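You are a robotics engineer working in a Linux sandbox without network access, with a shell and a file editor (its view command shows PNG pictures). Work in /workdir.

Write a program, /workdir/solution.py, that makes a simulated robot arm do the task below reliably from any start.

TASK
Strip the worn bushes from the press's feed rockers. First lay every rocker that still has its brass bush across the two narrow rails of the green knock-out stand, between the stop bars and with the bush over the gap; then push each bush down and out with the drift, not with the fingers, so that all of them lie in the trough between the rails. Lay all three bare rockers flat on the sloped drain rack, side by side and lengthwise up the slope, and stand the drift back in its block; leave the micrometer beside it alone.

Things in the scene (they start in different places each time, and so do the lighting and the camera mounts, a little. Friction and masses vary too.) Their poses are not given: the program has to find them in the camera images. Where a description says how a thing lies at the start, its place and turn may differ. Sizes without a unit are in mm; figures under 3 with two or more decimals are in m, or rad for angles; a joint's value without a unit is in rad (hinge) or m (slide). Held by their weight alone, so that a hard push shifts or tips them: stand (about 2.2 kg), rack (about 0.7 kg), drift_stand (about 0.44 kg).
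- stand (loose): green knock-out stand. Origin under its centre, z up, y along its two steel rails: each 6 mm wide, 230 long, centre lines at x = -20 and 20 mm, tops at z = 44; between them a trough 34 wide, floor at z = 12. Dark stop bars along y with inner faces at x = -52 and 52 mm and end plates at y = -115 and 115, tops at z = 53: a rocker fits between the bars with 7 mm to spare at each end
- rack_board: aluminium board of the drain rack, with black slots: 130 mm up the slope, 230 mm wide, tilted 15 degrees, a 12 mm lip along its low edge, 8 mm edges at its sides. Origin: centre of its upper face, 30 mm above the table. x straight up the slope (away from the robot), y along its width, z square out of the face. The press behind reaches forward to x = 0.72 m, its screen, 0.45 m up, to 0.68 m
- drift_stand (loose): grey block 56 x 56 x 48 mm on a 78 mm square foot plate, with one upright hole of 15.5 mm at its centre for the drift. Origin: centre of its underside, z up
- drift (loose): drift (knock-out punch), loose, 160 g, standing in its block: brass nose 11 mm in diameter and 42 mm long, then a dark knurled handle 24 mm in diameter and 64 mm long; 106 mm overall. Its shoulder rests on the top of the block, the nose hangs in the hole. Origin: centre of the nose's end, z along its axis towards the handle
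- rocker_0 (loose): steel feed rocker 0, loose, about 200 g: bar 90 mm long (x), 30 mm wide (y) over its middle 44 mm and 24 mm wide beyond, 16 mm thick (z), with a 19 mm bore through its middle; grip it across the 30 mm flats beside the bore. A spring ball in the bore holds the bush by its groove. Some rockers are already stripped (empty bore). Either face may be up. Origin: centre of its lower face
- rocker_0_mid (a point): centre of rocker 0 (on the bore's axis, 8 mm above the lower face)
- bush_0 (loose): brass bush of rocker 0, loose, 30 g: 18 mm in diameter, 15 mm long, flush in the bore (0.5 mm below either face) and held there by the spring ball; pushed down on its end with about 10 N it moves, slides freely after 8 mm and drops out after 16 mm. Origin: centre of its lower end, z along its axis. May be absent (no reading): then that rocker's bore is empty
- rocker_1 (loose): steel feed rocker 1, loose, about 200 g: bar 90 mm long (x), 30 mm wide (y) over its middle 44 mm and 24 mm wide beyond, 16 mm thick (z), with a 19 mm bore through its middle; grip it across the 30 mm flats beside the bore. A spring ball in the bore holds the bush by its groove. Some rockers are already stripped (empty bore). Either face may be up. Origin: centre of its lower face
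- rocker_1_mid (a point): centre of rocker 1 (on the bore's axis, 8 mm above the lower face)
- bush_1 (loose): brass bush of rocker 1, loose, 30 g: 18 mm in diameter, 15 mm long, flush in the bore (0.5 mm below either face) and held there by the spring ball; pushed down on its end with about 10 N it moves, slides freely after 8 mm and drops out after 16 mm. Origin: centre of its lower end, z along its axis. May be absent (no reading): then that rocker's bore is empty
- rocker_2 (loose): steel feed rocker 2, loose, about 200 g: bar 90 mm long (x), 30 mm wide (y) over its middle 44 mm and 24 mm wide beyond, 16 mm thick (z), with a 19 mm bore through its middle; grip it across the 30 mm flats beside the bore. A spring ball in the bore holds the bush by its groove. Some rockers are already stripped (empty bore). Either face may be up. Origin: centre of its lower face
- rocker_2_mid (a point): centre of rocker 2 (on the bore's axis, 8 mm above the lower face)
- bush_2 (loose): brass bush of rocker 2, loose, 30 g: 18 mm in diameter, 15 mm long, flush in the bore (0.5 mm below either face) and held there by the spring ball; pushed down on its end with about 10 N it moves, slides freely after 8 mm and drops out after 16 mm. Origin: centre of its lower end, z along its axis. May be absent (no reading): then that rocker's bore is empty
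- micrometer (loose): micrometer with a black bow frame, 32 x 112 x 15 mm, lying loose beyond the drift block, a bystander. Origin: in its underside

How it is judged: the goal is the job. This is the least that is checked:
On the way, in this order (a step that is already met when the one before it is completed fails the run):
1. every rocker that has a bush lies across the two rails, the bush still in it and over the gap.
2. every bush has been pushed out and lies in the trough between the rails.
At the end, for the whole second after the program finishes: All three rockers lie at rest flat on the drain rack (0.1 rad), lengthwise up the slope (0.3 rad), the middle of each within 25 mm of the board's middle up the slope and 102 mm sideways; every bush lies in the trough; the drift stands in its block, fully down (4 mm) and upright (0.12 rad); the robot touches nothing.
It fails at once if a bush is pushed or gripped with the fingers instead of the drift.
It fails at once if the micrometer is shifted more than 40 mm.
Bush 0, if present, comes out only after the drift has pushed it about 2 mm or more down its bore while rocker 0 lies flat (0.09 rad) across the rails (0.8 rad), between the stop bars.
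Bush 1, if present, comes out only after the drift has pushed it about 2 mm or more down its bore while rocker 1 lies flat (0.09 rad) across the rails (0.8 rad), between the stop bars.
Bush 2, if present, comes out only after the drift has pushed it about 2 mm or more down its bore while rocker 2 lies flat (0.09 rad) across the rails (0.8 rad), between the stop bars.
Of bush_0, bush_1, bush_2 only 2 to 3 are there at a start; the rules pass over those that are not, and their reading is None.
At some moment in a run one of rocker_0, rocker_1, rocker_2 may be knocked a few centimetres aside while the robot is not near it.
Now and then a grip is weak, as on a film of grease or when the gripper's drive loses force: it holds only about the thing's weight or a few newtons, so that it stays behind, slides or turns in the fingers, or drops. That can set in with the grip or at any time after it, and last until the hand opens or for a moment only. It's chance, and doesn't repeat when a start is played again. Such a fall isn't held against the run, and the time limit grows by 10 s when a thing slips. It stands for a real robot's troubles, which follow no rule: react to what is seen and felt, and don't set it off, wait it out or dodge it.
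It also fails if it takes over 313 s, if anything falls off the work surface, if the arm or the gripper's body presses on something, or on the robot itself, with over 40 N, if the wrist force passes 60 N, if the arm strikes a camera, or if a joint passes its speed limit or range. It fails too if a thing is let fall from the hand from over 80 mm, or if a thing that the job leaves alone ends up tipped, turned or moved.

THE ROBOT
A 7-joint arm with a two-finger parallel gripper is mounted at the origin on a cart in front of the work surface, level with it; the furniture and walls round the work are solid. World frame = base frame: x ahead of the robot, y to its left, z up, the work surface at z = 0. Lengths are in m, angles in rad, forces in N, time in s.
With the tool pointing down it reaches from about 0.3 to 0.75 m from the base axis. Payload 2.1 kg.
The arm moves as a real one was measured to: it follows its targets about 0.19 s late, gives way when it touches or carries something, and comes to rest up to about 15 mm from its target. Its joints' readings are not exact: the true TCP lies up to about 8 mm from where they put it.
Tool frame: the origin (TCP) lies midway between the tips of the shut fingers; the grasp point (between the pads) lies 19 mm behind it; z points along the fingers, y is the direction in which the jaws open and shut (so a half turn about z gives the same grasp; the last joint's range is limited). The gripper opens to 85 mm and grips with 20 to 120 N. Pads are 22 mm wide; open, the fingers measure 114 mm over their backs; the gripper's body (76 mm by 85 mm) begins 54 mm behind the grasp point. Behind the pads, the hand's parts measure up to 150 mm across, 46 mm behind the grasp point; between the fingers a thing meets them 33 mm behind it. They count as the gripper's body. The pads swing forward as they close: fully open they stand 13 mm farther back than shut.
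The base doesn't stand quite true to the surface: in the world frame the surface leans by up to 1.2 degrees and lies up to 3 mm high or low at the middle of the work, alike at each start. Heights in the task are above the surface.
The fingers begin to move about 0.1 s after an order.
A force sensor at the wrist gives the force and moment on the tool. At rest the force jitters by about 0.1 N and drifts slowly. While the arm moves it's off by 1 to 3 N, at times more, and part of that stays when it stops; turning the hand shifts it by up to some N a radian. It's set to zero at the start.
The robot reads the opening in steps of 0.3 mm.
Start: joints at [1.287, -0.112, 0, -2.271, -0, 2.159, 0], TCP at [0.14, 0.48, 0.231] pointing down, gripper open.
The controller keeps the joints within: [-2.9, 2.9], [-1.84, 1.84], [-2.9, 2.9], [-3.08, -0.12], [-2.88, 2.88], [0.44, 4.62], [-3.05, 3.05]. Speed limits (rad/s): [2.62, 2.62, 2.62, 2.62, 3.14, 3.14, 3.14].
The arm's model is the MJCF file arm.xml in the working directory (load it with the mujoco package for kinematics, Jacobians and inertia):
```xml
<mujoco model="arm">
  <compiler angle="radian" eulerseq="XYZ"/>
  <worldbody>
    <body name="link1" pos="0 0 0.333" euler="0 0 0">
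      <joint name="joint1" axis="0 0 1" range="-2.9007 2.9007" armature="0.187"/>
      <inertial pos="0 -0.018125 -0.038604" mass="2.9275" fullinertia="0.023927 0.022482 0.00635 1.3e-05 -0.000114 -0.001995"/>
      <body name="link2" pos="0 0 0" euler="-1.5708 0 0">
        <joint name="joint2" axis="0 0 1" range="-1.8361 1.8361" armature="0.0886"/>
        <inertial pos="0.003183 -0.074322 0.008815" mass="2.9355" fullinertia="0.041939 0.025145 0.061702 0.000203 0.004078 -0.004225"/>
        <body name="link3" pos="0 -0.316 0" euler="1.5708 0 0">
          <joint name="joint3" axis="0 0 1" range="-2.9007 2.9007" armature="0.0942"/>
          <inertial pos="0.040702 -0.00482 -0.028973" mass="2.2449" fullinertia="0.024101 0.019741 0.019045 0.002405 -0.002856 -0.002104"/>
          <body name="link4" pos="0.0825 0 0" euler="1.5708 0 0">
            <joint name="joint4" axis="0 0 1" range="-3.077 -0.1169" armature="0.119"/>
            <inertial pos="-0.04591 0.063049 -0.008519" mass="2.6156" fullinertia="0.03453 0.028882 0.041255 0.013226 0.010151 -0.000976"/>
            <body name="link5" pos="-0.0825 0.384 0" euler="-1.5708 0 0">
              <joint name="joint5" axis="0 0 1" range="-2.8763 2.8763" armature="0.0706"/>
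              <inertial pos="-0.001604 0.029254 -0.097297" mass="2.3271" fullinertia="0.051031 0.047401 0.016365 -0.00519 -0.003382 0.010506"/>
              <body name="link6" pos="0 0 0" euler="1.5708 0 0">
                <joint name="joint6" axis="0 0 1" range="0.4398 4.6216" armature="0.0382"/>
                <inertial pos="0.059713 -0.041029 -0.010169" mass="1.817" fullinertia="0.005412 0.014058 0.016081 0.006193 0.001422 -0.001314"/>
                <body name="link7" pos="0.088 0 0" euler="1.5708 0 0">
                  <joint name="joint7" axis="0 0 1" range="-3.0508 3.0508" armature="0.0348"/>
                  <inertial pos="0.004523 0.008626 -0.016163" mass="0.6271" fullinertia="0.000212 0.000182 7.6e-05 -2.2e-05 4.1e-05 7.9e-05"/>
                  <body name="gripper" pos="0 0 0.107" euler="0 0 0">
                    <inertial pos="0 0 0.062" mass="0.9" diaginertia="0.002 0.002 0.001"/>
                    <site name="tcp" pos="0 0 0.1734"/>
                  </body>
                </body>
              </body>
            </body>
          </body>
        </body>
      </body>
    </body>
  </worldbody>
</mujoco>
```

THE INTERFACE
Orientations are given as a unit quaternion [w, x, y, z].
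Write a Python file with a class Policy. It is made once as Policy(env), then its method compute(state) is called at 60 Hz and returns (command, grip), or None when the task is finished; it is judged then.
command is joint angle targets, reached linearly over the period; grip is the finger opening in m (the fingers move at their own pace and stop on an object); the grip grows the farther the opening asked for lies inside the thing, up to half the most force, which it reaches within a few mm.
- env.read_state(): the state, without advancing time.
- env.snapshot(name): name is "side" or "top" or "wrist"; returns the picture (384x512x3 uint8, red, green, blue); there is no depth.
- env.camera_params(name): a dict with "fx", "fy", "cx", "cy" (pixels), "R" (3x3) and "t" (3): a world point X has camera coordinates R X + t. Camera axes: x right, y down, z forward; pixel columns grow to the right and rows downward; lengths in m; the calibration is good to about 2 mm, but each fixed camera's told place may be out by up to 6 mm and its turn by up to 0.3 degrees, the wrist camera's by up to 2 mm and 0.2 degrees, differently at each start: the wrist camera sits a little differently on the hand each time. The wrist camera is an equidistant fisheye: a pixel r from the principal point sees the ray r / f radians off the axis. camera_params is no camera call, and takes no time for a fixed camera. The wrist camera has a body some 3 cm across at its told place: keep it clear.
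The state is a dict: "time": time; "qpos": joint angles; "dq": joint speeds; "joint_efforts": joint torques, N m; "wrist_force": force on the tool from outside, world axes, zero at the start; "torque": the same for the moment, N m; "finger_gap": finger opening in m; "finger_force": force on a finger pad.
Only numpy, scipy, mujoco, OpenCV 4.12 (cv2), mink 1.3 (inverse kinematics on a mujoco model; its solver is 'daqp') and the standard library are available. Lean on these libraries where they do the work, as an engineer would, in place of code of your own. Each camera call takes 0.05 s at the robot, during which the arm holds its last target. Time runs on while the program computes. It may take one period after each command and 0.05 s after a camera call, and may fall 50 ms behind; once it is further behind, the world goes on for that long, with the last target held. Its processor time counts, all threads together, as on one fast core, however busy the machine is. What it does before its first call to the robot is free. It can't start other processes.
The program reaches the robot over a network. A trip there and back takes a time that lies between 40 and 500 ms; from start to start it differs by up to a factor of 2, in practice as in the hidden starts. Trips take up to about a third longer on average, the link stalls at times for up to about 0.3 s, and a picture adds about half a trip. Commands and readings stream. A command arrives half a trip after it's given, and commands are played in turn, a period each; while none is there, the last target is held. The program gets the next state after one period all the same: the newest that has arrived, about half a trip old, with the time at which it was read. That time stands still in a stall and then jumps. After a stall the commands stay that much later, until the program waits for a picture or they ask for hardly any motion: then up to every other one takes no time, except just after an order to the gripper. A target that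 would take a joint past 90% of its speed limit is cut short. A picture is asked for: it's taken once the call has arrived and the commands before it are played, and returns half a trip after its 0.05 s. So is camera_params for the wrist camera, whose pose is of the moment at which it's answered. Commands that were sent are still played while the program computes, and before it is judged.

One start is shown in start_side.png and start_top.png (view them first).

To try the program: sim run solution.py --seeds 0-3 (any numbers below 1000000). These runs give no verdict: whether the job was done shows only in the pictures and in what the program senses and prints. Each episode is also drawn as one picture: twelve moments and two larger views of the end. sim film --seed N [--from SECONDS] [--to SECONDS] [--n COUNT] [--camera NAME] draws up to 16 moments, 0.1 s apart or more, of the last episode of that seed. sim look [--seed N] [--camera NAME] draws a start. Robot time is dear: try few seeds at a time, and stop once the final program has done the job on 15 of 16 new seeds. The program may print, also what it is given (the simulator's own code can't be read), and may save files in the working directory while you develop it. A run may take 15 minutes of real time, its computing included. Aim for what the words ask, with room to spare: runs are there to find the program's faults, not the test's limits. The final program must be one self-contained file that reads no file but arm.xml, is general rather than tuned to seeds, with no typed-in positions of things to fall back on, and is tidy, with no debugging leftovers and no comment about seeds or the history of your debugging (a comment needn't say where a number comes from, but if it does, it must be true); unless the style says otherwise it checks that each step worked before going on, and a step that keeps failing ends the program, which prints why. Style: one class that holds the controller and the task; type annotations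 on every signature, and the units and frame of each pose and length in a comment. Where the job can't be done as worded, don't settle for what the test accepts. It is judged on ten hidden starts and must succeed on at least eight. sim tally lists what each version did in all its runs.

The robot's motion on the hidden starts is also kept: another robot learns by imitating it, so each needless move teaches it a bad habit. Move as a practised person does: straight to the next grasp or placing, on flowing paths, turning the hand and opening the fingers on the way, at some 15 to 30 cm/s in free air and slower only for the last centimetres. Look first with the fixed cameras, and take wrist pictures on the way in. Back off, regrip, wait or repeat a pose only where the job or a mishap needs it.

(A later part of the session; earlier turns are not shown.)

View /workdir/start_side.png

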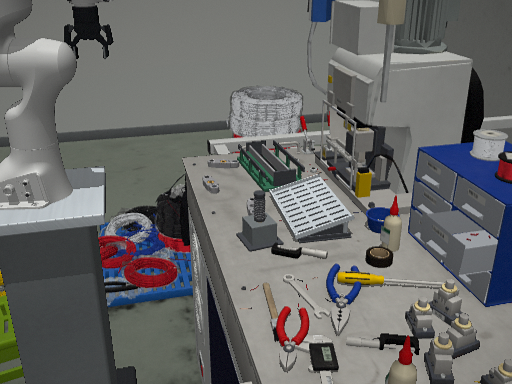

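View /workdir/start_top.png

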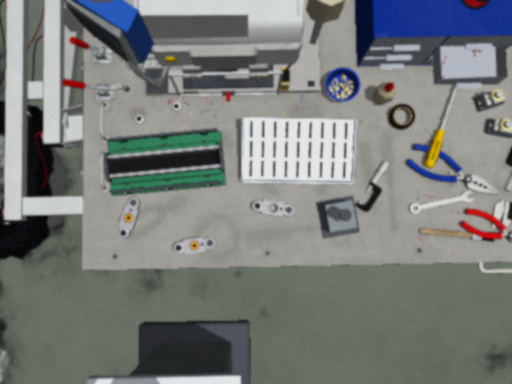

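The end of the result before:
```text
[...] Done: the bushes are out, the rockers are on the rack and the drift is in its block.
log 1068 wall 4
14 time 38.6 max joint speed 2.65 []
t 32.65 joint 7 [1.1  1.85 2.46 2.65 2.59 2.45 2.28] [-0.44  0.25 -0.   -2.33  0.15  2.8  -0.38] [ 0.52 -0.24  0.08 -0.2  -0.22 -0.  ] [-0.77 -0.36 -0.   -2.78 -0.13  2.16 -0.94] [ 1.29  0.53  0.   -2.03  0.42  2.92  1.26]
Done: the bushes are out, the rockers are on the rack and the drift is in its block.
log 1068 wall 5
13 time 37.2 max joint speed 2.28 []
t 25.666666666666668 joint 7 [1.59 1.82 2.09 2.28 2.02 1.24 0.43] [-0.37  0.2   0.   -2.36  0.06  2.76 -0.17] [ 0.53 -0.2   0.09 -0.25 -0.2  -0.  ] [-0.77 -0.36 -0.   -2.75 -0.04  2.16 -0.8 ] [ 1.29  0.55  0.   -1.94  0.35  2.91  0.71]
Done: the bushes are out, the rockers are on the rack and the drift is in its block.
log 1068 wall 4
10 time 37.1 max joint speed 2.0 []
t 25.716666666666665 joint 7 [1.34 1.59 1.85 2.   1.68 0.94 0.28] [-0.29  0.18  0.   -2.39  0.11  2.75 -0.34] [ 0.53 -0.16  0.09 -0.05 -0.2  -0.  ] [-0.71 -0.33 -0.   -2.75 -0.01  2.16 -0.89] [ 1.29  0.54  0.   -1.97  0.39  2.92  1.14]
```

```bash
cd /workdir; export OMP_NUM_THREADS=1; PYTHONPATH=dev python - <<'E'
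from ed import *
rep('''        turn_rates = TURN_RATES * min(1.0, speed / NEAR)
        duration = max(np.linalg.norm(change[:3]) / speed, np.linalg.norm(change[3:] / turn_rates))
''','''        swing = np.arctan2(goal[1, 3], goal[0, 3]) - np.arctan2(start[1], start[0])  # of the whole arm
        turning = np.abs((change[3:] - (swing, 0, 0)) / TURN_RATES).sum() / min(1.0, speed / NEAR)
        duration = max(np.linalg.norm(change[:3]) / speed, turning)
''')
rep("# rad/s: yaw, pitch, roll of the hand","# rad/s: yaw, pitch, roll of the hand at the wrist")
save()
E
python dev/mk.py;  python dev/mock.py "range(32)" | grep max; rm -f data/run*
```

```text
0 time 42.5 max joint speed 1.6 []
1 time 41.8 max joint speed 1.65 []
2 time 39.8 max joint speed 1.6 []
3 time 41.4 max joint speed 1.08 []
4 time 41.1 max joint speed 1.06 []
5 time 38.3 max joint speed 1.57 []
6 time 44.9 max joint speed 1.6 []
7 time 41.5 max joint speed 1.6 []
8 time 45.1 max joint speed 1.21 []
9 time 35.7 max joint speed 1.61 []
10 time 37.1 max joint speed 1.6 []
11 time 40.9 max joint speed 1.42 []
12 time 38.0 max joint speed 1.62 []
13 time 37.4 max joint speed 1.69 []
14 time 39.2 max joint speed 1.97 []
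15 time 45.5 max joint speed 1.64 []
16 time 45.3 max joint speed 1.1 []
17 time 37.1 max joint speed 1.56 []
18 time 38.3 max joint speed 1.59 []
19 time 44.4 max joint speed 0.97 []
20 time 40.1 max joint speed 1.21 []
21 time 39.5 max joint speed 1.16 []
22 time 34.9 max joint speed 1.11 []
23 time 44.6 max joint speed 1.44 []
24 time 35.4 max joint speed 1.6 []
25 time 39.1 max joint speed 2.06 []
26 time 39.1 max joint speed 1.82 []
27 time 38.3 max joint speed 1.09 []
28 time 41.2 max joint speed 1.66 []
29 time 45.3 max joint speed 1.66 []
30 time 34.8 max joint speed 1.45 []
31 time 36.4 max joint speed 1.62 []
```

```bash
cd /workdir; export OMP_NUM_THREADS=1; time sim run dev/run.py --seeds 1,3; for f in data/run*.txt; do echo $f; awk '$1>38' $f | grep -v "cpu" | cut -c1-220; done
```

```text
seed 1: ran (59.08 s, 0.67 s of it while the program computed)
  peaks (forces smoothed over 0.04 s; joint_speed as a share of its limit): {'wrist_N': 7.34, 'joint_speed': 0.5}
  printed:
    Done: the bushes are out, the rockers are on the rack and the drift is in its block.
    log 1068 wall 331
seed 3: ran (55.21 s, 1.02 s of it while the program computed)
  peaks (forces smoothed over 0.04 s; joint_speed as a share of its limit): {'wrist_N': 6.14, 'joint_speed': 0.45}
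  printed:
    Done: the bushes are out, the rockers are on the rack and the drift is in its block.
    log 1199 wall 316
seed 1 drawn, picture: /workdir/pics/film_14_1.png
seed 3 drawn, picture: /workdir/pics/film_14_3.png
2 run
data/run1068.txt
 38.61 grip rocker 3 True gap 28.9 ff 40 F [-1.1 -0.1  2.5] err [ 0.3 -0.3  0.2]
 40.30 PIC 15 wrist err [-1.   0.4  0.4] dq 0.007
 40.30   in_hand True [-0.6 -2.2  4.3] [-0.   0.1  0. ] m 0.61 was [-0.3  0.3  4.3] [-0.   0.1  0. ]
 40.30   locate rack [606.9 -24.5  34.5] [  1.5 -15.    0.1] m 0.75 d [-0.9  0.9 -0. ]
 40.30   spot rocker 2  [587.2 -91.2  36.8] [-178.8   14.8   -0.1] m [0.77] d [-8.6 -0.5 -2.2] brass 0.00 on rack [-20.1 -66.2   7.9] [-0.3  0.2 -0. ]
 41.30 touch -0.1 F [-4.5  0.7  6.7] err [ 0.2 -0.9 -0.1]
 43.20 PIC 16 wrist err [-0.1 -0.   0.2] dq 0.004
 43.20   locate stand [ 592.9 -279.7    3.8] [ 0.8  0.1 -0.5] m 0.68 d [ 1.2 -0.5 -0.5]
 43.20   spot rocker 1  [ 593.8 -280.6   56. ] [ 1.1  0.  -0.5] m [0.7] d [ 1.2 -0.3 -0.4] brass 0.00 on stand [ 0.8 -1.4 52.2] [ 0.3 -0.1 -0. ]
 44.25 grip rocker 1 True gap 28.9 ff 45 F [-2.   0.9  4.7] err [0.4 0.  0.2]
 46.18 PIC 17 wrist err [-0.5 -0.2  0.8] dq 0.006
 46.18   in_hand True [-0.7 -2.3  4.1] [0.  0.1 0. ] m 0.58 was [-0.4 -0.   4.3] [0.  0.1 0.1]
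 46.18   locate rack [606.1 -23.5  34.3] [  1.5 -15.    0.1] m 0.66 d [-0.8  1.  -0.2]
 46.18   spot rocker 2  [586.3 -90.2  36.5] [-178.9   14.8   -0.2] m [0.8] d [-0.9  1.  -0.3] brass 0.00 on rack [-20.2 -66.1   7.9] [-0.4  0.2 -0. ]
 46.18   spot rocker 3  [557.4  17.2  30. ] [ 83.4  -2.3 -14.8] m [0.41, 0.81, 0.65, 0.44, 0.43, 0.4, 0.39] d [-35.8  42.   -9.1] brass 0.00 on rack [-47.1  42.    8.1] [81.6 -0.  -0. ]
 48.05 touch -0.7 F [-12.7   0.9  21.4] err [ 0.8 -0.2 -0.5]
 48.21   grasp ('[555.9  17.1  35.5] [ 83.4  -2.3 -14.8]', '[0.  0.  5.7] [-0.  0. -0.]', np.float64(0.046))
 50.43 PIC 18 wrist err [-0.5 -0.6  0.1] dq 0.003
 50.43   locate rack [608.3 -21.6  35.3] [  1.5 -15.    0.2] m 0.66 d [2.2 1.9 1.1]
 50.43   spot rocker 3  [559.5  18.6  31. ] [ 83.6  -2.3 -14.8] m [0.73] d [2.1 1.4 1. ] brass 0.00 on rack [-47.2  41.5   8.1] [81.8 -0.  -0. ]
 50.43   spot rocker 1  [587.2 -41.3  37.9] [  1.5 -15.    0.2] m [0.77] d [-5.8  2.1 -1. ] brass 0.00 on rack [-20.2 -19.1   8.1] [0.1 0.  0. ]
 50.43   spot rocker 2  [588.5 -91.   37.6] [178.6  14.7  -0.9] m [0.75] d [ 2.2 -0.8  1. ] brass 0.00 on rack [-20.2 -68.8   7.9] [-2.8  0.3 -0. ]
 50.43   grasp ('[558.   18.5  36.6] [ 83.6  -2.3 -14.8]', '[ 0.  -0.   5.7] [-0.  0. -0.]', np.float64(0.046))
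 51.41 touch -0.8 F [-7.4  0.6 16.3] err [ 0.4 -0.6 -0.7]
 53.12 grip rocker 3 True gap 28.1 ff 37 F [-4.5  0.3  7.4] err [0.1 0.1 0.2]
 55.62 PIC 19 wrist err [-0.6 -1.  -0.4] dq 0.011
 55.62   in_hand True [-0.2 -2.2 -4.3] [-0. -0. -0.] m 0.61 was [-0.1  0.1 -4.6] [-0. -0. -0.]
 55.62   locate rack [607.1 -23.7  34.6] [  1.3 -15.    0.2] m 0.66 d [-1.2 -2.  -0.8]
 55.62   spot rocker 1  [586.1 -42.9  37. ] [  1.2 -15.    0.2] m [0.81] d [-1.1 -1.6 -0.9] brass 0.00 on rack [-20.  -18.8   7.9] [-0.1  0.1 -0. ]
 55.62   spot rocker 2  [587.2 -92.6  36.8] [178.3  14.8  -1. ] m [0.82] d [-1.3 -1.6 -0.7] brass 0.00 on rack [-20.1 -68.5   8. ] [-2.9  0.2 -0. ]
 56.62 touch -0.1 F [-3.8 -0.3  4.3] err [ 0.2 -0.4 -0. ]
 57.63 PIC 20 wrist err [-0.4 -0.7  0.9] dq 0.012
 57.63   locate rack [606.5 -23.9  34.2] [  1.2 -15.    0.2] m 0.63 d [-0.5 -0.2 -0.4]
 57.63   spot rocker 1  [585.5 -43.1  36.5] [  1.3 -15.    0.2] m [0.81] d [-0.6 -0.2 -0.5] brass 0.00 on rack [-20.1 -18.8   7.9] [ 0.1  0.1 -0. ]
 57.63   spot rocker 2  [586.5 -92.9  36.3] [178.3  14.8  -0.9] m [0.8] d [-0.7 -0.3 -0.5] brass 0.00 on rack [-20.1 -68.5   7.9] [-2.7  0.2 -0. ]
 57.63   spot rocker 3  [583.6  39.8  36.9] [  1.6 -14.9   0.1] m [0.76] d [-8.3 -1.1 -2.5] brass 0.00 on rack [-20.2  64.2   8. ] [ 0.4  0.1 -0. ]
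data/run1199.txt
 39.49 PIC 15 wrist err [-1.  -0.1 -0.1] dq 0.010
 39.49   in_hand True [-0.4 -0.9  2.8] [-0.   0.1  0. ] m 0.62 was [-0.2  0.4  3.1] [-0.   0.1  0.1]
 39.49   locate rack [619.8  -4.3  34.8] [ -5.2 -15.    0.3] m 0.69 d [-1.8  1.2  0.5]
 39.49   spot rocker 1  [592.5 -68.4  37. ] [ -5.6 -14.8   0.4] m [0.65] d [-9.7  0.6 -1.5] brass 0.00 on rack [-20.1 -66.3   7.9] [-0.5  0.1 -0. ]
 40.40 touch 0.2 F [-6.4  0.1 10.8] err [-0.1 -0.8  0.2]
 42.32 PIC 16 wrist err [-0.2 -0.   0.1] dq 0.002
 42.32   locate stand [ 612.2 -285.1    4.5] [-0.4  0.1 -0.4] m 0.69 d [ 1.4 -0.6 -1.1]
 42.32   spot rocker 3  [ 613.6 -285.4   56.6] [-0.2  0.1 -0.4] m [0.71] d [ 1.3 -0.6 -1.1] brass 0.29 on stand [ 1.3 -0.7 52.1] [ 0.1 -0.  -0. ]
 43.33 grip rocker 3 True gap 28.9 ff 39 F [ 0.1 -0.8 -1.2] err [ 0.4 -0.1  0.6]
 45.32 PIC 17 wrist err [-1.4 -0.1 -0.8] dq 0.005
 45.32   in_hand True [-0.5 -1.   3.6] [-0.   0.1  0. ] m 0.59 was [-0.4  0.1  3.9] [0.  0.1 0. ]
 45.32   locate rack [618.5  -3.3  34.5] [ -5.2 -15.    0.3] m 0.51 d [-1.3  1.  -0.3]
 45.32   spot rocker 1  [591.3 -36.8  36. ] [ 19.  -13.9  -5.8] m [0.44, 0.77, 0.55, 0.69, 0.4, 0.43, 0.46] d [-1.2 31.6 -1. ] brass 0.00 on rack [-22.8 -35.8   7.8] [23.4 -0.  -0. ]
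 45.32   spot rocker 2  [597.1   0.4  36.9] [ -1.6 -14.8  -0.7] m [0.69] d [-9.1  3.5 -2.5] brass 0.00 on rack [-20.3   1.7   7.9] [ 3.6  0.2 -0. ]
 46.33 touch -0.7 F [-5.5 -1.2  8. ] err [-0.1 -1.  -0.7]
 46.50   grasp ('[557.7 -47.7  33.1] [ 19.  -13.9  -5.8]', '[-35.   -0.    5.7] [-0.  0. -0.]', np.float64(0.04))
 47.71 PIC 18 wrist err [-0.1 -0.7  0.5] dq 0.004
 47.71   locate rack [618.5  -3.3  34.5] [ -5.2 -15.    0.3] m 0.40 d [0. 0. 0.]
 47.71   spot rocker 1  [593.5 -38.1  37.4] [ 19.5 -13.7  -6. ] m [0.75] d [ 2.2 -1.3  1.4] brass 0.00 on rack [-20.2 -36.9   8.6] [24.   0.1 -0. ]
 47.71   spot rocker 2 unseen [597.1   0.4  36.9] [ -1.6 -14.8  -0.7] m [0.37, 0.76, 0.54, 0.42, 0.4, 0.3, 0.45] d [0. 0. 0.] brass 0.00 on rack [-20.3   1.7   7.9] [ 3.6  0.2 -0. ]
 47.71   spot rocker 3 unseen [610.7  62.7  39.5] [ -5.2 -15.    0.3] m [0.13, 0.53, 0.31, 0.49, 0.35, 0.35, 0.36] d [0. 0. 0.] brass 0.00 on rack [-12.  65.   8.] [-0.  0.  0.]
 47.71   grasp ('[560.  -49.3  34.7] [ 19.5 -13.7  -6. ]', '[-35.    0.    5.7] [-0.  0. -0.]', np.float64(0.04))
 48.90 touch -1.2 F [-7.4  0.8 14.1] err [ 0.7 -0.5 -1.1]
 50.41 grip rocker 1 True gap 21.2 ff 48 F [-3.7 -0.3  7. ] err [-0.3 -0.5  0.5]
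 51.76 PIC 19 wrist err [-1.2 -0.5 -0. ] dq 0.007
 51.76   in_hand True [35.7 -0.8 -4.4] [ 0.  -0.1  0. ] m 0.66 was [35.3  0.5 -4.9] [ 0.  -0.1  0. ]
 51.76   locate rack [622.4  -4.   34.9] [ -4.7 -14.9   0.5] m 0.44 d [ 3.9 -0.7  0.4]
 51.76   spot rocker 2  [600.8  -1.1  37.4] [ -1.1 -15.   -0.5] m [0.46, 0.79, 0.44, 0.5, 0.47, 0.51, 0.47] d [ 3.7 -1.5  0.5] brass 0.00 on rack [-20.4   1.2   8. ] [ 3.5 -0.   0. ]
 51.76   spot rocker 3  [605.7  60.5  37.7] [ -4.1 -14.7   0.3] m [0.79] d [-5.  -2.2 -1.8] brass 0.00 on rack [-20.5  63.    7.8] [0.6 0.3 0. ]
 52.77 touch 1.1 F [-1.9 -0.3  2.2] err [-0.2 -0.7  1.2]
 53.77 PIC 20 wrist err [-0.6 -0.2  1. ] dq 0.004
 53.77   locate rack [622.   -3.5  34.7] [ -4.7 -14.9   0.4] m 0.53 d [-0.4  0.5 -0.2]
 53.77   spot rocker 1  [595.2 -67.2  36.9] [ -3.6 -14.9   0.1] m [0.81] d [-8.3  0.5 -2.1] brass 0.00 on rack [-20.1 -65.7   8.1] [ 1.1  0.  -0. ]
 53.77   spot rocker 2  [600.5  -0.6  37.2] [ -0.7 -14.9  -0.7] m [0.78] d [-0.3  0.5 -0.2] brass 0.00 on rack [-20.3   1.1   8. ] [ 3.9 -0.   0. ]
 53.77   spot rocker 3  [605.6  61.1  37.4] [ -4.1 -14.6   0.2] m [0.8] d [-0.1  0.6 -0.4] brass 0.00 on rack [-20.2  63.    7.8] [ 0.6  0.3 -0. ]

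real	6m1.340s
user	0m0.062s
sys	0m0.039s
```

View /workdir/pics/film_14_1.png

```bash
cd /workdir; export OMP_NUM_THREADS=1; python dev/tr.py 1068 46.1 48.6 4 | cut -c1-110; echo;  python dev/tr.py 1068 40.7 41.8 3 | cut -c1-110; echo; python dev/tr.py 1199 49 51 5 | cut -c1-110
```

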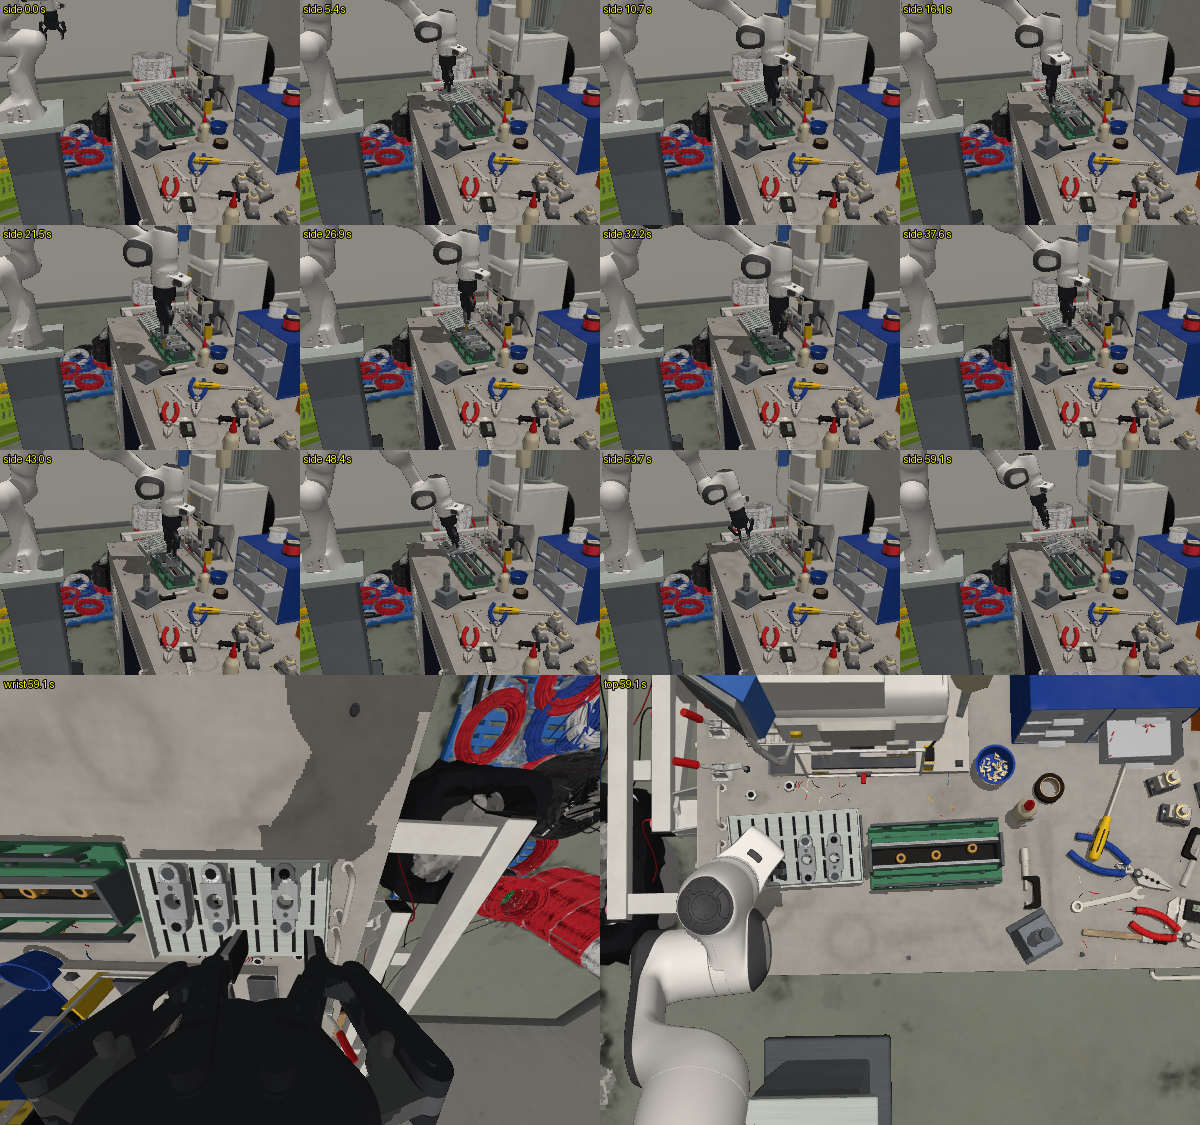

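```text
46.32 [ 578.8   39.7   88.4] [ 578.3   39.5   89.1] F [-1.2  0.3 -1.9] gap 28.4 ask 22 ff 59.3 br 2.1 cpu 0.0
46.38 [ 578.8   39.4   89.7] [ 578.3   39.5   89.2] F [-1.2  0.0 -1.8] gap 28.4 ask 22 ff 59.3 br 2.1 cpu 0.0
46.45 [ 579.4   36.5   92.9] [ 578.3   39.5   89.2] F [-1.3 -0.0 -1.7] gap 28.4 ask 22 ff 59.3 br 2.1 cpu 2.2
46.52 [ 581.0   28.3   96.6] [ 578.4   39.5   89.3] F [-1.3  0.0 -2.4] gap 28.4 ask 22 ff 59.3 br 2.1 cpu 0.6
46.58 [ 583.7   14.4   98.9] [ 578.7   39.1   90.7] F [-1.7  1.4 -2.8] gap 28.4 ask 22 ff 59.3 br 2.1 cpu 0.9
46.64 [587.1  -2.9  99.4] [ 579.1   36.1   93.4] F [-1.8  2.1 -2.4] gap 28.4 ask 22 ff 59.3 br 2.1 cpu 0.8
46.70 [590.4 -19.6  98.4] [ 580.7   28.6   96.8] F [-1.1  2.2 -2.0] gap 28.4 ask 22 ff 59.3 br 2.1 cpu 0.0
46.78 [592.9 -32.2  94.4] [ 584.4   10.2  100.1] F [-1.0  0.2 -1.3] gap 28.4 ask 22 ff 59.3 br 2.1 cpu 2.3
46.85 [594.2 -39.0  88.2] [587.7  -7.9 101.0] F [-0.7  0.2 -1.2] gap 28.4 ask 22 ff 59.3 br 2.1 cpu 0.9
46.92 [594.6 -40.9  82.8] [590.9 -24.8  99.8] F [-0.6 -1.6 -0.0] gap 28.4 ask 22 ff 59.3 br 2.1 cpu 1.5
46.98 [594.6 -41.1  80.4] [592.7 -36.7  95.1] F [-1.1 -2.3 -0.4] gap 28.4 ask 22 ff 59.3 br 2.1 cpu 0.0
47.03 [594.6 -41.1  80.1] [593.7 -41.4  90.1] F [-1.0 -1.9 -1.4] gap 28.4 ask 22 ff 59.3 br 2.1 cpu 0.0
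47.12 [594.6 -41.1  80.0] [594.1 -43.0  82.7] F [-0.6  0.5 -3.2] gap 28.4 ask 22 ff 59.3 br 2.1 cpu 0.0
47.17 [594.5 -41.1  78.9] [593.9 -42.8  80.4] F [-1.2  0.5 -2.9] gap 28.4 ask 22 ff 59.3 br 2.1 cpu 0.9
47.25 [594.0 -41.1  74.9] [594.0 -42.8  80.2] F [-1.1  0.5 -1.6] gap 28.4 ask 22 ff 59.3 br 2.1 cpu 0.7
47.31 [593.2 -41.1  67.6] [594.2 -42.9  80.3] F [-1.1 -0.1 -1.7] gap 28.4 ask 22 ff 59.3 br 2.1 cpu 0.5
47.38 [592.3 -41.1  58.5] [594.3 -42.8  79.4] F [-1.0 -0.4 -0.5] gap 28.4 ask 22 ff 59.3 br 2.1 cpu 1.9
47.43 [592.0 -41.1  50.3] [594.2 -42.4  76.4] F [-0.6 -0.4  0.5] gap 28.4 ask 22 ff 59.3 br 2.1 cpu 0.0
47.49 [592.4 -41.1  44.5] [593.6 -41.9  70.5] F [-0.4 -0.1 -0.3] gap 28.4 ask 22 ff 59.3 br 2.1 cpu 2.0
47.58 [593.1 -41.1  40.7] [592.2 -41.2  57.7] F [-1.1 -0.6 -2.6] gap 28.4 ask 22 ff 59.3 br 2.1 cpu 0.6
47.64 [593.7 -41.1  38.3] [591.6 -40.9  50.2] F [-1.3 -0.2 -2.8] gap 28.4 ask 22 ff 59.3 br 2.1 cpu 1.9
47.72 [594.2 -41.1  36.5] [591.5 -40.7  43.5] F [-1.1  0.6 -2.6] gap 28.4 ask 22 ff 59.3 br 2.1 cpu 1.8
47.77 [594.7 -41.1  34.9] [592.2 -40.8  40.5] F [-1.0  0.8 -1.9] gap 28.4 ask 22 ff 59.3 br 2.1 cpu 0.0
47.85 [595.1 -41.0  33.3] [593.3 -40.9  38.4] F [-0.8  0.2 -1.5] gap 28.4 ask 22 ff 59.3 br 2.1 cpu 1.7
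47.92 [595.5 -41.0  31.7] [594.1 -41.1  37.1] F [-0.9  0.2 -1.6] gap 28.4 ask 22 ff 59.3 br 2.1 cpu 0.0
47.98 [596.0 -41.0  30.1] [594.7 -41.2  36.1] F [-0.7  0.2 -1.5] gap 28.4 ask 22 ff 59.3 br 2.1 cpu 0.9
48.05 [596.3 -41.0  28.9] [595.4 -41.3  34.6] F [-12.7   0.9  21.4] gap 28.4 ask 38 ff 62.6 br 1.6 cpu 0.0
48.11 [596.2 -41.0  29.6] [596.1 -41.3  34.7] F [-3.3 -0.1  3.5] gap 28.4 ask 38 ff 60.0 br 0.0 cpu 1.0
48.18 [595.9 -41.1  31.2] [596.6 -41.3  34.8] F [-3.0  0.0  3.2] gap 28.4 ask 38 ff 59.8 br 0.0 cpu 0.0
48.24 [595.6 -41.2  33.3] [596.8 -41.3  35.0] F [-0.7  0.0 -1.1] gap 28.4 ask 46 ff 59.3 br 0.0 cpu 0.0
48.32 [595.4 -41.3  36.4] [596.8 -41.3  35.0] F [-0.6  0.1  0.3] gap 37.1 ask 46 ff 0.0 br 0.0 cpu 1.6
48.38 [595.4 -41.3  43.3] [596.5 -41.2  35.2] F [-0.8  0.1  0.1] gap 37.9 ask 46 ff 0.0 br 0.0 cpu 1.0
48.44 [595.3 -41.2  55.6] [596.0 -41.1  35.6] F [-0.8  0.5  0.1] gap 41.6 ask 46 ff 0.0 br 0.0 cpu 0.0
48.52 [594.9 -40.8  69.4] [595.8 -41.0  37.8] F [-0.9  0.1 -1.5] gap 45.8 ask 46 ff 0.0 br 0.0 cpu 0.9
48.58 [593.8 -39.5  79.1] [595.9 -41.0  44.6] F [-0.8 -0.3 -2.4] gap 46.1 ask 46 ff 0.0 br 0.0 cpu 1.8

40.73 [590.9 -23.0  50.1] [584.1 -25.8  73.0] F [-1.1 -0.3 -2.0] gap 28.4 ask 22 ff 59.3 br 2.1 cpu 0.0
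40.77 [592.0 -22.8  45.7] [585.6 -25.4  66.9] F [-0.7  0.7 -2.0] gap 28.4 ask 22 ff 59.3 br 2.1 cpu 0.0
40.83 [592.9 -22.7  42.4] [587.4 -24.9  59.6] F [-0.4  0.6 -2.2] gap 28.4 ask 22 ff 59.3 br 2.1 cpu 3.2
40.88 [593.5 -22.7  40.1] [588.9 -24.5  53.1] F [-1.2  0.6 -2.3] gap 28.4 ask 22 ff 59.3 br 2.1 cpu 0.8
40.93 [594.0 -22.6  38.3] [590.6 -24.1  47.0] F [-1.1 -0.0 -2.8] gap 28.4 ask 22 ff 59.3 br 2.1 cpu 0.0
40.98 [594.4 -22.6  36.9] [591.7 -23.9  43.2] F [-0.7  0.1 -2.4] gap 28.4 ask 22 ff 59.3 br 2.1 cpu 0.6
41.02 [594.7 -22.6  35.7] [592.4 -23.8  41.1] F [-0.7  0.5 -2.6] gap 28.4 ask 22 ff 59.3 br 2.1 cpu 0.0
41.08 [595.0 -22.6  34.5] [593.2 -23.7  39.1] F [-0.7  0.1 -2.1] gap 28.4 ask 22 ff 59.3 br 2.1 cpu 1.1
41.13 [595.3 -22.6  33.3] [593.7 -23.7  38.0] F [-0.6  0.1 -2.0] gap 28.4 ask 22 ff 59.3 br 2.1 cpu 2.3
41.16 [595.7 -22.6  32.1] [593.9 -23.7  37.6] F [-0.7  0.1 -2.0] gap 28.4 ask 22 ff 59.3 br 2.1 cpu 0.0
41.23 [596.0 -22.6  30.9] [594.4 -23.6  36.4] F [-0.9 -0.1 -1.9] gap 28.4 ask 22 ff 59.3 br 2.1 cpu 2.2
41.28 [596.3 -22.6  29.7] [594.9 -23.5  35.2] F [-1.6  0.4 -0.3] gap 28.4 ask 22 ff 59.5 br 2.1 cpu 0.0
41.33 [596.3 -22.6  29.9] [595.5 -23.5  35.2] F [-1.0  0.2 -0.9] gap 28.4 ask 46 ff 59.4 br 0.6 cpu 0.0
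41.38 [596.1 -22.8  30.7] [596.0 -23.5  35.2] F [-3.0 -0.0  2.0] gap 28.4 ask 46 ff 59.7 br 0.0 cpu 0.0
41.42 [595.8 -23.0  31.9] [596.2 -23.5  35.3] F [-3.3 -0.0  2.7] gap 28.4 ask 46 ff 59.9 br 0.0 cpu 1.1
41.46 [595.5 -23.2  33.3] [596.3 -23.5  35.3] F [-3.6 -0.0  3.4] gap 28.4 ask 46 ff 60.0 br 0.0 cpu 1.2
41.46 [595.2 -23.4  35.1] [596.3 -23.5  35.3] F [-3.6 -0.0  3.4] gap 28.4 ask 46 ff 60.0 br 0.0 cpu 0.0
41.58 [595.1 -23.5  38.2] [596.4 -23.5  35.5] F [-1.2  0.1  0.2] gap 40.3 ask 46 ff 0.0 br 0.0 cpu 0.7
41.63 [595.1 -23.5  43.9] [596.1 -23.5  35.7] F [-1.1  0.0 -0.1] gap 45.6 ask 46 ff 0.0 br 0.0 cpu 0.0
41.67 [595.1 -23.7  52.8] [595.8 -23.5  36.0] F [-1.2  0.2  0.1] gap 46.1 ask 46 ff 0.0 br 0.0 cpu 0.0
41.73 [595.1 -24.9  63.5] [595.4 -23.5  36.4] F [-1.3  0.2  0.3] gap 46.1 ask 46 ff 0.0 br 0.0 cpu 2.1
41.78 [595.0 -28.4  73.3] [595.1 -23.6  36.9] F [-1.3  0.1  0.0] gap 46.1 ask 46 ff 0.0 br 0.0 cpu 2.3

49.05 [560.1 -49.4  34.5] [561.2 -49.9  36.0] F [-2.4  0.1  4.6] gap 18.0 ask 40 ff 2.9 br 0.0 cpu 0.0
49.12 [559.3 -49.3  37.3] [561.2 -49.9  36.2] F [ 0.3 -0.5 -0.4] gap 19.3 ask 40 ff 0.0 br 0.0 cpu 0.0
49.21 [559.0 -49.2  38.5] [560.6 -49.8  37.2] F [ 0.3 -0.7 -0.3] gap 31.3 ask 40 ff 0.0 br 0.0 cpu 1.6
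49.30 [558.9 -49.2  38.6] [559.4 -49.7  38.6] F [ 0.1 -0.4  0.5] gap 40.0 ask 40 ff 0.0 br 0.0 cpu 0.6
49.37 [558.9 -49.2  38.6] [558.9 -49.7  38.8] F [-0.2 -0.3  0.4] gap 40.0 ask 40 ff 0.0 br 0.0 cpu 0.0
49.47 [558.9 -49.2  38.6] [558.5 -49.7  38.6] F [ 0.2 -0.3  0.2] gap 40.0 ask 40 ff 0.0 br 0.0 cpu 0.0
49.54 [558.9 -49.2  38.6] [558.5 -49.6  38.6] F [ 0.2 -0.3  0.2] gap 40.0 ask 40 ff 0.0 br 0.0 cpu 2.1
49.62 [558.9 -49.2  38.6] [558.5 -49.6  38.6] F [ 0.2 -0.4  0.1] gap 40.0 ask 40 ff 0.0 br 0.0 cpu 0.0
49.72 [558.9 -49.2  38.6] [558.5 -49.6  38.6] F [ 0.2 -0.4  0.2] gap 40.0 ask 40 ff 0.0 br 0.0 cpu 0.9
49.79 [559.1 -49.2  38.1] [558.5 -49.6  38.6] F [ 0.2 -0.4  0.2] gap 40.0 ask 40 ff 0.0 br 0.0 cpu 1.7
49.88 [559.6 -49.3  36.2] [558.5 -49.6  38.6] F [ 0.2 -0.4  0.2] gap 40.0 ask 40 ff 0.0 br 0.0 cpu 1.1
49.96 [560.2 -49.3  33.7] [558.5 -49.6  38.4] F [ 0.1 -0.6  0.4] gap 40.0 ask 40 ff 0.0 br 0.0 cpu 2.8
50.04 [560.6 -49.3  32.4] [558.8 -49.7  36.7] F [-0.4 -0.4  0.1] gap 40.0 ask 40 ff 0.0 br 0.0 cpu 2.3
50.13 [560.6 -49.3  32.2] [559.6 -49.8  34.0] F [-0.0 -0.2 -0.4] gap 40.0 ask 25 ff 0.0 br 0.0 cpu 1.6
50.20 [560.6 -49.3  32.2] [560.0 -49.8  32.8] F [ 0.2 -0.3 -0.5] gap 40.0 ask 22 ff 0.0 br 0.0 cpu 1.0
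50.29 [560.6 -49.3  32.2] [560.1 -49.8  32.6] F [-0.0 -0.2 -0.3] gap 31.5 ask 16 ff 0.0 br 0.0 cpu 0.0
50.38 [560.6 -49.3  32.2] [560.2 -49.9  32.6] F [-3.1  0.0  3.8] gap 23.1 ask 16 ff 14.4 br 0.0 cpu 0.8
50.47 [560.6 -49.3  32.6] [560.7 -49.9  33.0] F [-1.7 -0.1  2.2] gap 20.1 ask 16 ff 58.6 br 2.0 cpu 1.6
50.55 [560.6 -49.3  37.0] [560.7 -49.9  33.0] F [-1.7 -0.2  2.1] gap 20.1 ask 16 ff 58.6 br 2.1 cpu 2.0
50.63 [560.6 -49.3  50.4] [561.0 -49.9  33.4] F [-0.5 -0.2 -2.6] gap 20.1 ask 16 ff 58.7 br 2.1 cpu 0.4
50.72 [560.6 -49.4  70.8] [561.5 -49.9  38.2] F [-0.4 -0.5 -4.9] gap 20.1 ask 16 ff 58.8 br 2.1 cpu 0.7
50.79 [560.1 -49.9  89.2] [561.2 -49.7  50.3] F [ 0.2 -0.4 -4.7] gap 20.1 ask 16 ff 58.8 br 2.1 cpu 2.7
50.85 [558.8 -51.6  98.8] [561.2 -49.7  64.5] F [-0.5 -0.6 -2.6] gap 20.1 ask 16 ff 59.1 br 2.1 cpu 0.9
50.85 [556.7 -54.2 100.9] [561.2 -49.7  64.5] F [-0.5 -0.6 -2.6] gap 20.1 ask 16 ff 59.1 br 2.1 cpu 1.6
```

```bash
cd /workdir; export OMP_NUM_THREADS=1; PYTHONPATH=dev python - <<'E'
from ed import *
rep("places = [(x, 0.030 if abs(x) < 0.022 else 0.024, depth)","places = [(x, 0.030 if abs(x) < 0.03 else 0.024, depth)")
rep("for x in (0, -0.01, 0.01, -0.018, 0.018, -0.035, 0.035)]","for x in (0, -0.01, 0.01, -0.018, 0.018, -0.025, 0.025, -0.035, 0.035)]")
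rep("self.opening = grasp.width - 0.008","self.opening = grasp.width - 0.009")
rep('not -0.004 < self.state["finger_gap"]','not -0.005 < self.state["finger_gap"]')
rep('self.grasp.width - 0.006:','self.grasp.width - 0.007:')
save()
E
python dev/mk.py; cat > dev/t4.py <<'E'
from mock import *
import io,contextlib
rng=np.random.default_rng(int(sys.argv[1]))
for n in range(int(sys.argv[2])):
    yaw=rng.uniform(-np.pi,np.pi); xy=(rng.uniform(.36,.5),rng.uniform(-.35,0.05)); done=[]
    def hook(P):
        if P.held is P.drift and not done:
            done.append(P.state['time']); P.w=0
            def nd():
                P.held=None; P.load=0; P.drift.pose=P.pose((*xy,.012),yaw,np.pi/2); P.drift.seen=False
            P.note_drop=nd
        if done and P.held is None and P.in_block() and P.drift.seen and P.state['time']>done[0]+2: P.steps=iter(())
    with contextlib.redirect_stdout(io.StringIO()) as o: P=run(n,hook,False)
    q=np.array([x['ref'] for x in P.L]); g=np.array([x['goal'] for x in P.L]); 
    print(n,np.round(xy,2),round(np.degrees(yaw)),'t',round(P.state['time']-done[0],1),'v',abs(np.diff(q,axis=0)).max().round(3)*60,'ok',P.in_block(),[l for l in P.E if 'grasp' in l][-1:],set(l[15:] for l in P.E if 'TROUBLE' in l), np.degrees(g[-1,3:]))
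E
python dev/t4.py 0 16 | cut -c1-300; rm -f data/run*
```

```text
0 [ 0.4 -0.3] 49 t 7.1 v 1.6199999999999999 ok True [" 20.27   grasp ('[ 406.1 -323.9    8.6] [49.3 32.7  0. ]', '[ 3.4  0.  12.8] [ -0.  -57.3   0. ]', np.float64(0.046))"] {'it slipped out'} [ 45.2 -57.3  -0. ]
1 [0.5 0. ] -174 t 3.2 v 3.5999999999999996 ok False [" 20.12   grasp ('[476.   15.3   8.6] [  5.9 -32.7   0. ]', '[ 3.4  0.  -2.2] [180.   57.3   0. ]', np.float64(0.046))"] {'it slipped out', 'the hand cannot hold it upright over the block'} [  5.9 -32.7   0. ]
2 [ 0.5 -0.1] 38 t 13.1 v 1.98 ok True [" 17.43   grasp ('[ 461.  -133.5    8.3] [-141.6  -21.2    0. ]', '[ 3.7  0.  -1.4] [180.   68.8   0. ]', np.float64(0.046))"] {'it slipped out'} [-1.2  0.   0. ]
3 [ 0.5 -0.3] 157 t 2.6 v 3.7800000000000002 ok False [" 19.17   grasp ('[ 462.4 -343.8    8.6] [-23.4 -32.7   0. ]', '[ 3.4 -0.  12.8] [180.   57.3   0. ]', np.float64(0.046))"] {'it slipped out', 'the hand cannot hold it upright over the block'} [-23.4 -32.7   0. ]
4 [ 0.4 -0.1] 129 t 8.3 v 1.6199999999999999 ok True [" 19.78   grasp ('[366.4 -60.3   9.1] [128.7  44.2   0. ]', '[ 2.9 -0.  -2.8] [  0.  -45.8  -0. ]', np.float64(0.046))"] {'it slipped out'} [ 47.1 -45.8  -0. ]
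5 [ 0.5 -0.1] -117 t 7.7 v 1.7999999999999998 ok True [" 15.80   grasp ('[ 475.3 -144.3    9.1] [ 63.2 -44.2   0. ]', '[ 2.9  0.  12.2] [180.   45.8   0. ]', np.float64(0.032))"] {'it slipped out'} [70.7 45.8  0. ]
6 [ 0.4 -0.3] -72 t 7.8 v 2.94 ok True [" 20.68   grasp ('[ 418.5 -336.6    8.6] [107.9 -32.7   0. ]', '[ 3.4  0.  -2.2] [180.   57.3   0. ]', np.float64(0.046))"] {'it slipped out'} [108.8  57.3   0. ]
7 [ 0.5 -0.1] -135 t 11.5 v 1.6199999999999999 ok True [" 19.55   grasp ('[454.9 -90.1   8.3] [ 44.7 -21.2   0. ]', '[ 3.7  0.  -1.4] [180.   68.8   0. ]', np.float64(0.046))"] {'it slipped out'} [-3.9  0.   0. ]
8 [0.4 0.1] 42 t 9.0 v 2.04 ok True [" 21.57   grasp ('[412.1  47.5   8.6] [-138.5  -32.7    0. ]', '[ 3.4 -0.  -2.2] [180.   57.3   0. ]', np.float64(0.046))"] {'it slipped out'} [-134.8   57.3    0. ]
9 [ 0.5 -0.1] 173 t 2.9 v 3.36 ok False [" 15.37   grasp ('[457.4 -90.    8.3] [ -6.9 -21.2   0. ]', '[ 3.7  0.  -1.4] [180.   68.8   0. ]', np.float64(0.046))"] {'it slipped out', 'the hand cannot hold it upright over the block'} [ -6.9 -21.2   0. ]
10 [ 0.4 -0.3] 68 t 7.9 v 2.6399999999999997 ok True [" 15.88   grasp ('[ 413.6 -298.     8.6] [-112.2  -32.7    0. ]', '[ 3.4  0.  -2.2] [180.   57.3   0. ]', np.float64(0.046))"] {'it slipped out'} [-116.6   57.3    0. ]
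11 [ 0.4 -0.2] 80 t 12.1 v 63.36 ok True [" 17.10   grasp ('[ 433.3 -227.3    8.3] [-100.3  -21.2    0. ]', '[ 3.7 -0.  -1.4] [180.   68.8   0. ]', np.float64(0.046))"] {'it slipped out'} [0.7 0.  0. ]
12 [0.5 0. ] -5 t 4.4 v 1.6199999999999999 ok False [' 18.08   grasp None'] {'it slipped out', 'there was no room for the fingers'} [0. 0. 0.]
13 [ 0.4 -0.2] -51 t 8.1 v 3.3 ok True [" 16.35   grasp ('[ 438.3 -219.1    9.1] [128.8 -44.2   0. ]', '[ 2.9 -0.  -2.8] [180.   45.8   0. ]', np.float64(0.046))"] {'it slipped out'} [111.   45.8  -0. ]
14 [ 0.4 -0.2] 34 t 8.6 v 2.04 ok True [" 16.98   grasp ('[ 405.5 -194.6    8.6] [-146.1  -32.7    0. ]', '[ 3.4 -0.  -2.2] [180.   57.3   0. ]', np.float64(0.046))"] {'it slipped out'} [-130.    57.3    0. ]
15 [ 0.4 -0.1] 140 t 2.9 v 4.4399999999999995 ok False [" 20.38   grasp ('[ 393.5 -102.1    8.6] [-39.5 -32.7   0. ]', '[ 3.4 -0.  -2.2] [180.   57.3   0. ]', np.float64(0.046))"] {'it slipped out', 'the hand cannot hold it upright over the block'} [-39.5 -32.7   0. ]
```

```bash
cd /workdir; export OMP_NUM_THREADS=1; PYTHONPATH=dev python - <<'E'
from ed import *
rep('''        self.elbow_task = mink.PostureTask(self.model, cost=[0, 0, 0.02, 0, 0, 0, 0])
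        self.elbow_task.set_target(np.zeros(7))
        self.limits = [mink.ConfigurationLimit(self.model, min_distance_from_limits=0.06)]
''','''        self.stiff_elbow = mink.PostureTask(self.model, cost=[0, 0, 0.05, 0, 0, 0, 0], gain=0.05)
        self.free_elbow = mink.PostureTask(self.model, cost=[0, 0, 0.005, 0, 0, 0, 0], gain=0.01)
        for task in (self.stiff_elbow, self.free_elbow):
            task.set_target(np.zeros(7))
        self.limits = [mink.ConfigurationLimit(self.model, min_distance_from_limits=0.08),
                       mink.VelocityLimit(self.model, {f"joint{n}": 1.5 if n < 5 else 2.2 for n in range(1, 8)})]
''')
between("    def follow(","    def servo(",'''    def follow(self, arm: mink.Configuration, waypoint: Array, duration: float) -> None:
        """Bring an arm model towards a nearby waypoint; the elbow swings out only for a steeply tilted hand."""
        hand = self.pose(waypoint[:3], *waypoint[3:])
        self.reach_task.set_target(mink.SE3.from_matrix(hand @ HAND_TO_TOOL))
        tasks = [self.reach_task, self.free_elbow if self.tilt(hand) > 0.3 else self.stiff_elbow]
        for _ in range(2):
            speed = mink.solve_ik(arm, tasks, duration / 2, "daqp", damping=5e-5, limits=self.limits)
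            arm.integrate_inplace(speed, duration / 2)

''')
rep("self.follow(self.arm, self.window @ np.array(self.path))","self.follow(self.arm, self.window @ np.array(self.path), DT)")
between("    def move(self","        for share in np.linspace(0, 1, int(np.ceil(",'''    @staticmethod
    def duration(start: Array, end: Array, speed: float) -> float:
        """The time to take between two waypoints."""
        change = end - start
        swing = np.arctan2(end[1], end[0]) - np.arctan2(start[1], start[0])  # of the whole arm
        turning = np.abs((change[3:] - (swing, 0, 0)) / TURN_RATES).sum() / min(1.0, speed / NEAR)
        return float(max(np.linalg.norm(change[:3]) / speed, turning))

    def move(self, goal: Array, speed: float, until: Callable[[], bool] = bool) -> Steps:
        """Extend the path straight to a hand pose; False if `until` cut it short."""
        start, end = self.path[-1], self.coordinates(goal)
''')
rep('''        for share in np.linspace(0, 1, int(np.ceil(duration / DT)) + 1)[1:]:
            if until():
                return False
            self.path.append(start + share * change)
''','''        for waypoint in np.linspace(start, end, int(np.ceil(self.duration(start, end, speed) / DT)) + 1)[1:]:
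            if until():
                return False
            self.path.append(waypoint)
''')
between("    def reachable(","    def grasp_table(",'''    def reachable(self, goal: Array) -> bool:
        """Whether the arm can follow a straight path from its last waypoint to a hand pose."""
        start, end = self.path[-1], self.coordinates(goal)
        if self.tilt(goal) < 0.3 and abs(end[3]) < 1.8:
            return True
        arm, step = mink.Configuration(self.model, self.arm.q), max(self.duration(start, end, FAST), 0.8) / 24
        for waypoint in np.linspace(start, end, 24):
            self.follow(arm, waypoint, step)
            error = np.linalg.norm(self.reach_task.compute_error(arm))
            if error > 0.05:
                return False
        return bool(error < 0.003)

''')
save()
E
python dev/mk.py; python dev/t4.py 0 24 | cut -c1-300; python dev/mock.py "(1,14,25)" | grep max; rm -f data/run*
```

```text
0 [ 0.4 -0.3] 49 t 7.1 v 1.6199999999999999 ok True [" 20.27   grasp ('[ 406.1 -323.9    8.6] [49.3 32.7  0. ]', '[ 3.4  0.  12.8] [ -0.  -57.3   0. ]', np.float64(0.046))"] {'it slipped out'} [ 45.2 -57.3  -0. ]
1 [0.5 0. ] -174 t 9.5 v 2.2199999999999998 ok True [" 21.23   grasp ('[476.   15.3   8.6] [  5.9 -32.7   0. ]', '[ 3.4  0.  -2.2] [180.   57.3   0. ]', np.float64(0.046))"] {'it slipped out', 'it has moved'} [-110.3   57.3    0. ]
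2 [ 0.5 -0.1] 38 t 13.1 v 1.98 ok True [" 17.43   grasp ('[ 461.  -133.5    8.3] [-141.6  -21.2    0. ]', '[ 3.7  0.  -1.4] [180.   68.8   0. ]', np.float64(0.046))"] {'it slipped out'} [-1.2  0.   0. ]
3 [ 0.5 -0.3] 157 t 8.1 v 2.2199999999999998 ok True [" 18.95   grasp ('[ 462.4 -343.8    8.6] [-23.4 -32.7   0. ]', '[ 3.4 -0.  12.8] [180.   57.3   0. ]', np.float64(0.046))"] {'it slipped out'} [-156.8   57.3   -0. ]
4 [ 0.4 -0.1] 129 t 7.9 v 2.2199999999999998 ok True [" 19.67   grasp ('[366.1 -59.8   8.6] [-51.3 -32.7   0. ]', '[ 3.4  0.  -2.2] [180.   57.3   0. ]', np.float64(0.046))"] {'it slipped out'} [-110.4   57.3    0. ]
5 [ 0.5 -0.1] -117 t 7.7 v 1.7999999999999998 ok True [" 15.80   grasp ('[ 475.3 -144.3    9.1] [ 63.2 -44.2   0. ]', '[ 2.9  0.  12.2] [180.   45.8   0. ]', np.float64(0.032))"] {'it slipped out'} [70.7 45.8  0. ]
6 [ 0.4 -0.3] -72 t 7.9 v 1.7999999999999998 ok True [" 20.68   grasp ('[ 418.5 -336.6    8.6] [107.9 -32.7   0. ]', '[ 3.4  0.  -2.2] [180.   57.3   0. ]', np.float64(0.046))"] {'it slipped out'} [86.3 57.3 -0. ]
7 [ 0.5 -0.1] -135 t 11.5 v 1.68 ok True [" 19.55   grasp ('[454.9 -90.1   8.3] [ 44.7 -21.2   0. ]', '[ 3.7  0.  -1.4] [180.   68.8   0. ]', np.float64(0.046))"] {'it slipped out'} [-3.9  0.   0. ]
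8 [0.4 0.1] 42 t 9.3 v 2.2199999999999998 ok True [" 21.82   grasp ('[412.1  47.5   8.6] [-138.5  -32.7    0. ]', '[ 3.4 -0.  -2.2] [180.   57.3   0. ]', np.float64(0.046))"] {'it slipped out'} [-134.8   57.3    0. ]
9 [ 0.5 -0.1] 173 t 9.4 v 2.2199999999999998 ok True [" 16.43   grasp ('[458.1 -90.1   8.6] [ -6.9 -32.7   0. ]', '[ 3.4 -0.  -2.2] [180.   57.3   0. ]', np.float64(0.046))"] {'it slipped out', 'it has moved'} [-133.6   57.3   -0. ]
10 [ 0.4 -0.3] 68 t 7.9 v 2.2199999999999998 ok True [" 15.88   grasp ('[ 413.6 -298.     8.6] [-112.2  -32.7    0. ]', '[ 3.4  0.  -2.2] [180.   57.3   0. ]', np.float64(0.046))"] {'it slipped out'} [-116.6   57.3    0. ]
11 [ 0.4 -0.2] 80 t 12.4 v 2.2199999999999998 ok True [" 17.10   grasp ('[ 433.3 -227.3    8.3] [-100.3  -21.2    0. ]', '[ 3.7 -0.  -1.4] [180.   68.8   0. ]', np.float64(0.046))"] {'it slipped out'} [0.7 0.  0. ]
12 [0.5 0. ] -5 t 4.4 v 1.5 ok False [' 18.08   grasp None'] {'it slipped out', 'there was no room for the fingers'} [0. 0. 0.]
13 [ 0.4 -0.2] -51 t 8.6 v 1.5 ok True [" 16.35   grasp ('[ 438.3 -219.1    9.1] [128.8 -44.2   0. ]', '[ 2.9 -0.  -2.8] [180.   45.8   0. ]', np.float64(0.046))"] {'it slipped out'} [156.   45.8   0. ]
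14 [ 0.4 -0.2] 34 t 8.9 v 2.2199999999999998 ok True [" 17.23   grasp ('[ 405.5 -194.6    8.6] [-146.1  -32.7    0. ]', '[ 3.4 -0.  -2.2] [180.   57.3   0. ]', np.float64(0.046))"] {'it slipped out'} [-130.    57.3   -0. ]
15 [ 0.4 -0.1] 140 t 9.4 v 2.2199999999999998 ok True [" 20.35   grasp ('[ 393.5 -102.1    8.6] [-39.5 -32.7   0. ]', '[ 3.4 -0.  -2.2] [180.   57.3   0. ]', np.float64(0.046))"] {'it slipped out'} [3.7 0.  0. ]
16 [ 0.5 -0. ] -150 t 8.2 v 1.74 ok True [" 20.77   grasp ('[478.4 -34.1   8.6] [ 30.2 -32.7   0. ]', '[ 3.4  0.  -2.2] [180.   57.3   0. ]', np.float64(0.046))"] {'it slipped out'} [65.  57.3  0. ]
17 [ 0.5 -0.3] -94 t 3.5 v 1.44 ok False [' 16.73   grasp None'] {'it slipped out', 'there was no room for the fingers'} [0. 0. 0.]
18 [ 0.4 -0.2] -59 t 7.9 v 2.2199999999999998 ok True [" 16.28   grasp ('[ 379.9 -168.     8.6] [121.  -32.7   0. ]', '[ 3.4  0.  -2.2] [180.   57.3   0. ]', np.float64(0.046))"] {'it slipped out'} [114.2  57.3  -0. ]
19 [ 0.4 -0.3] 107 t 9.0 v 2.2199999999999998 ok True [" 20.30   grasp ('[ 392.9 -331.3    8.6] [-73.3 -32.7   0. ]', '[ 3.4  0.  -2.2] [180.   57.3   0. ]', np.float64(0.046))"] {'it slipped out'} [67.7 57.3  0. ]
20 [ 0.4 -0.3] -34 t 13.1 v 2.2199999999999998 ok True [" 17.25   grasp ('[ 386.6 -312.9    8.3] [145.6 -21.2   0. ]', '[ 3.7  0.  -1.4] [180.   68.8   0. ]', np.float64(0.046))"] {'it slipped out'} [1.6 0.  0. ]
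21 [ 0.4 -0.1] 29 t 13.5 v 2.04 ok True [" 17.00   grasp ('[400.5 -81.9   8.3] [-151.1  -21.2    0. ]', '[ 3.7  0.  -1.4] [180.   68.8  -0. ]', np.float64(0.046))"] {'it slipped out'} [1.9 0.  0. ]
22 [ 0.5 -0.2] -108 t 4.1 v 0.96 ok False [' 16.97   grasp None'] {'it slipped out', 'there was no room for the fingers'} [0. 0. 0.]
23 [0.5 0. ] -142 t 8.0 v 1.7999999999999998 ok True [" 20.22   grasp ('[449.8  22.2   8.6] [ 38.  -32.7   0. ]', '[ 3.4  0.  -2.2] [180.   57.3   0. ]', np.float64(0.046))"] {'it slipped out'} [44.7 57.3 -0. ]
1 time 41.8 max joint speed 1.75 []
14 time 39.2 max joint speed 1.87 []
25 time 39.1 max joint speed 1.94 []
```

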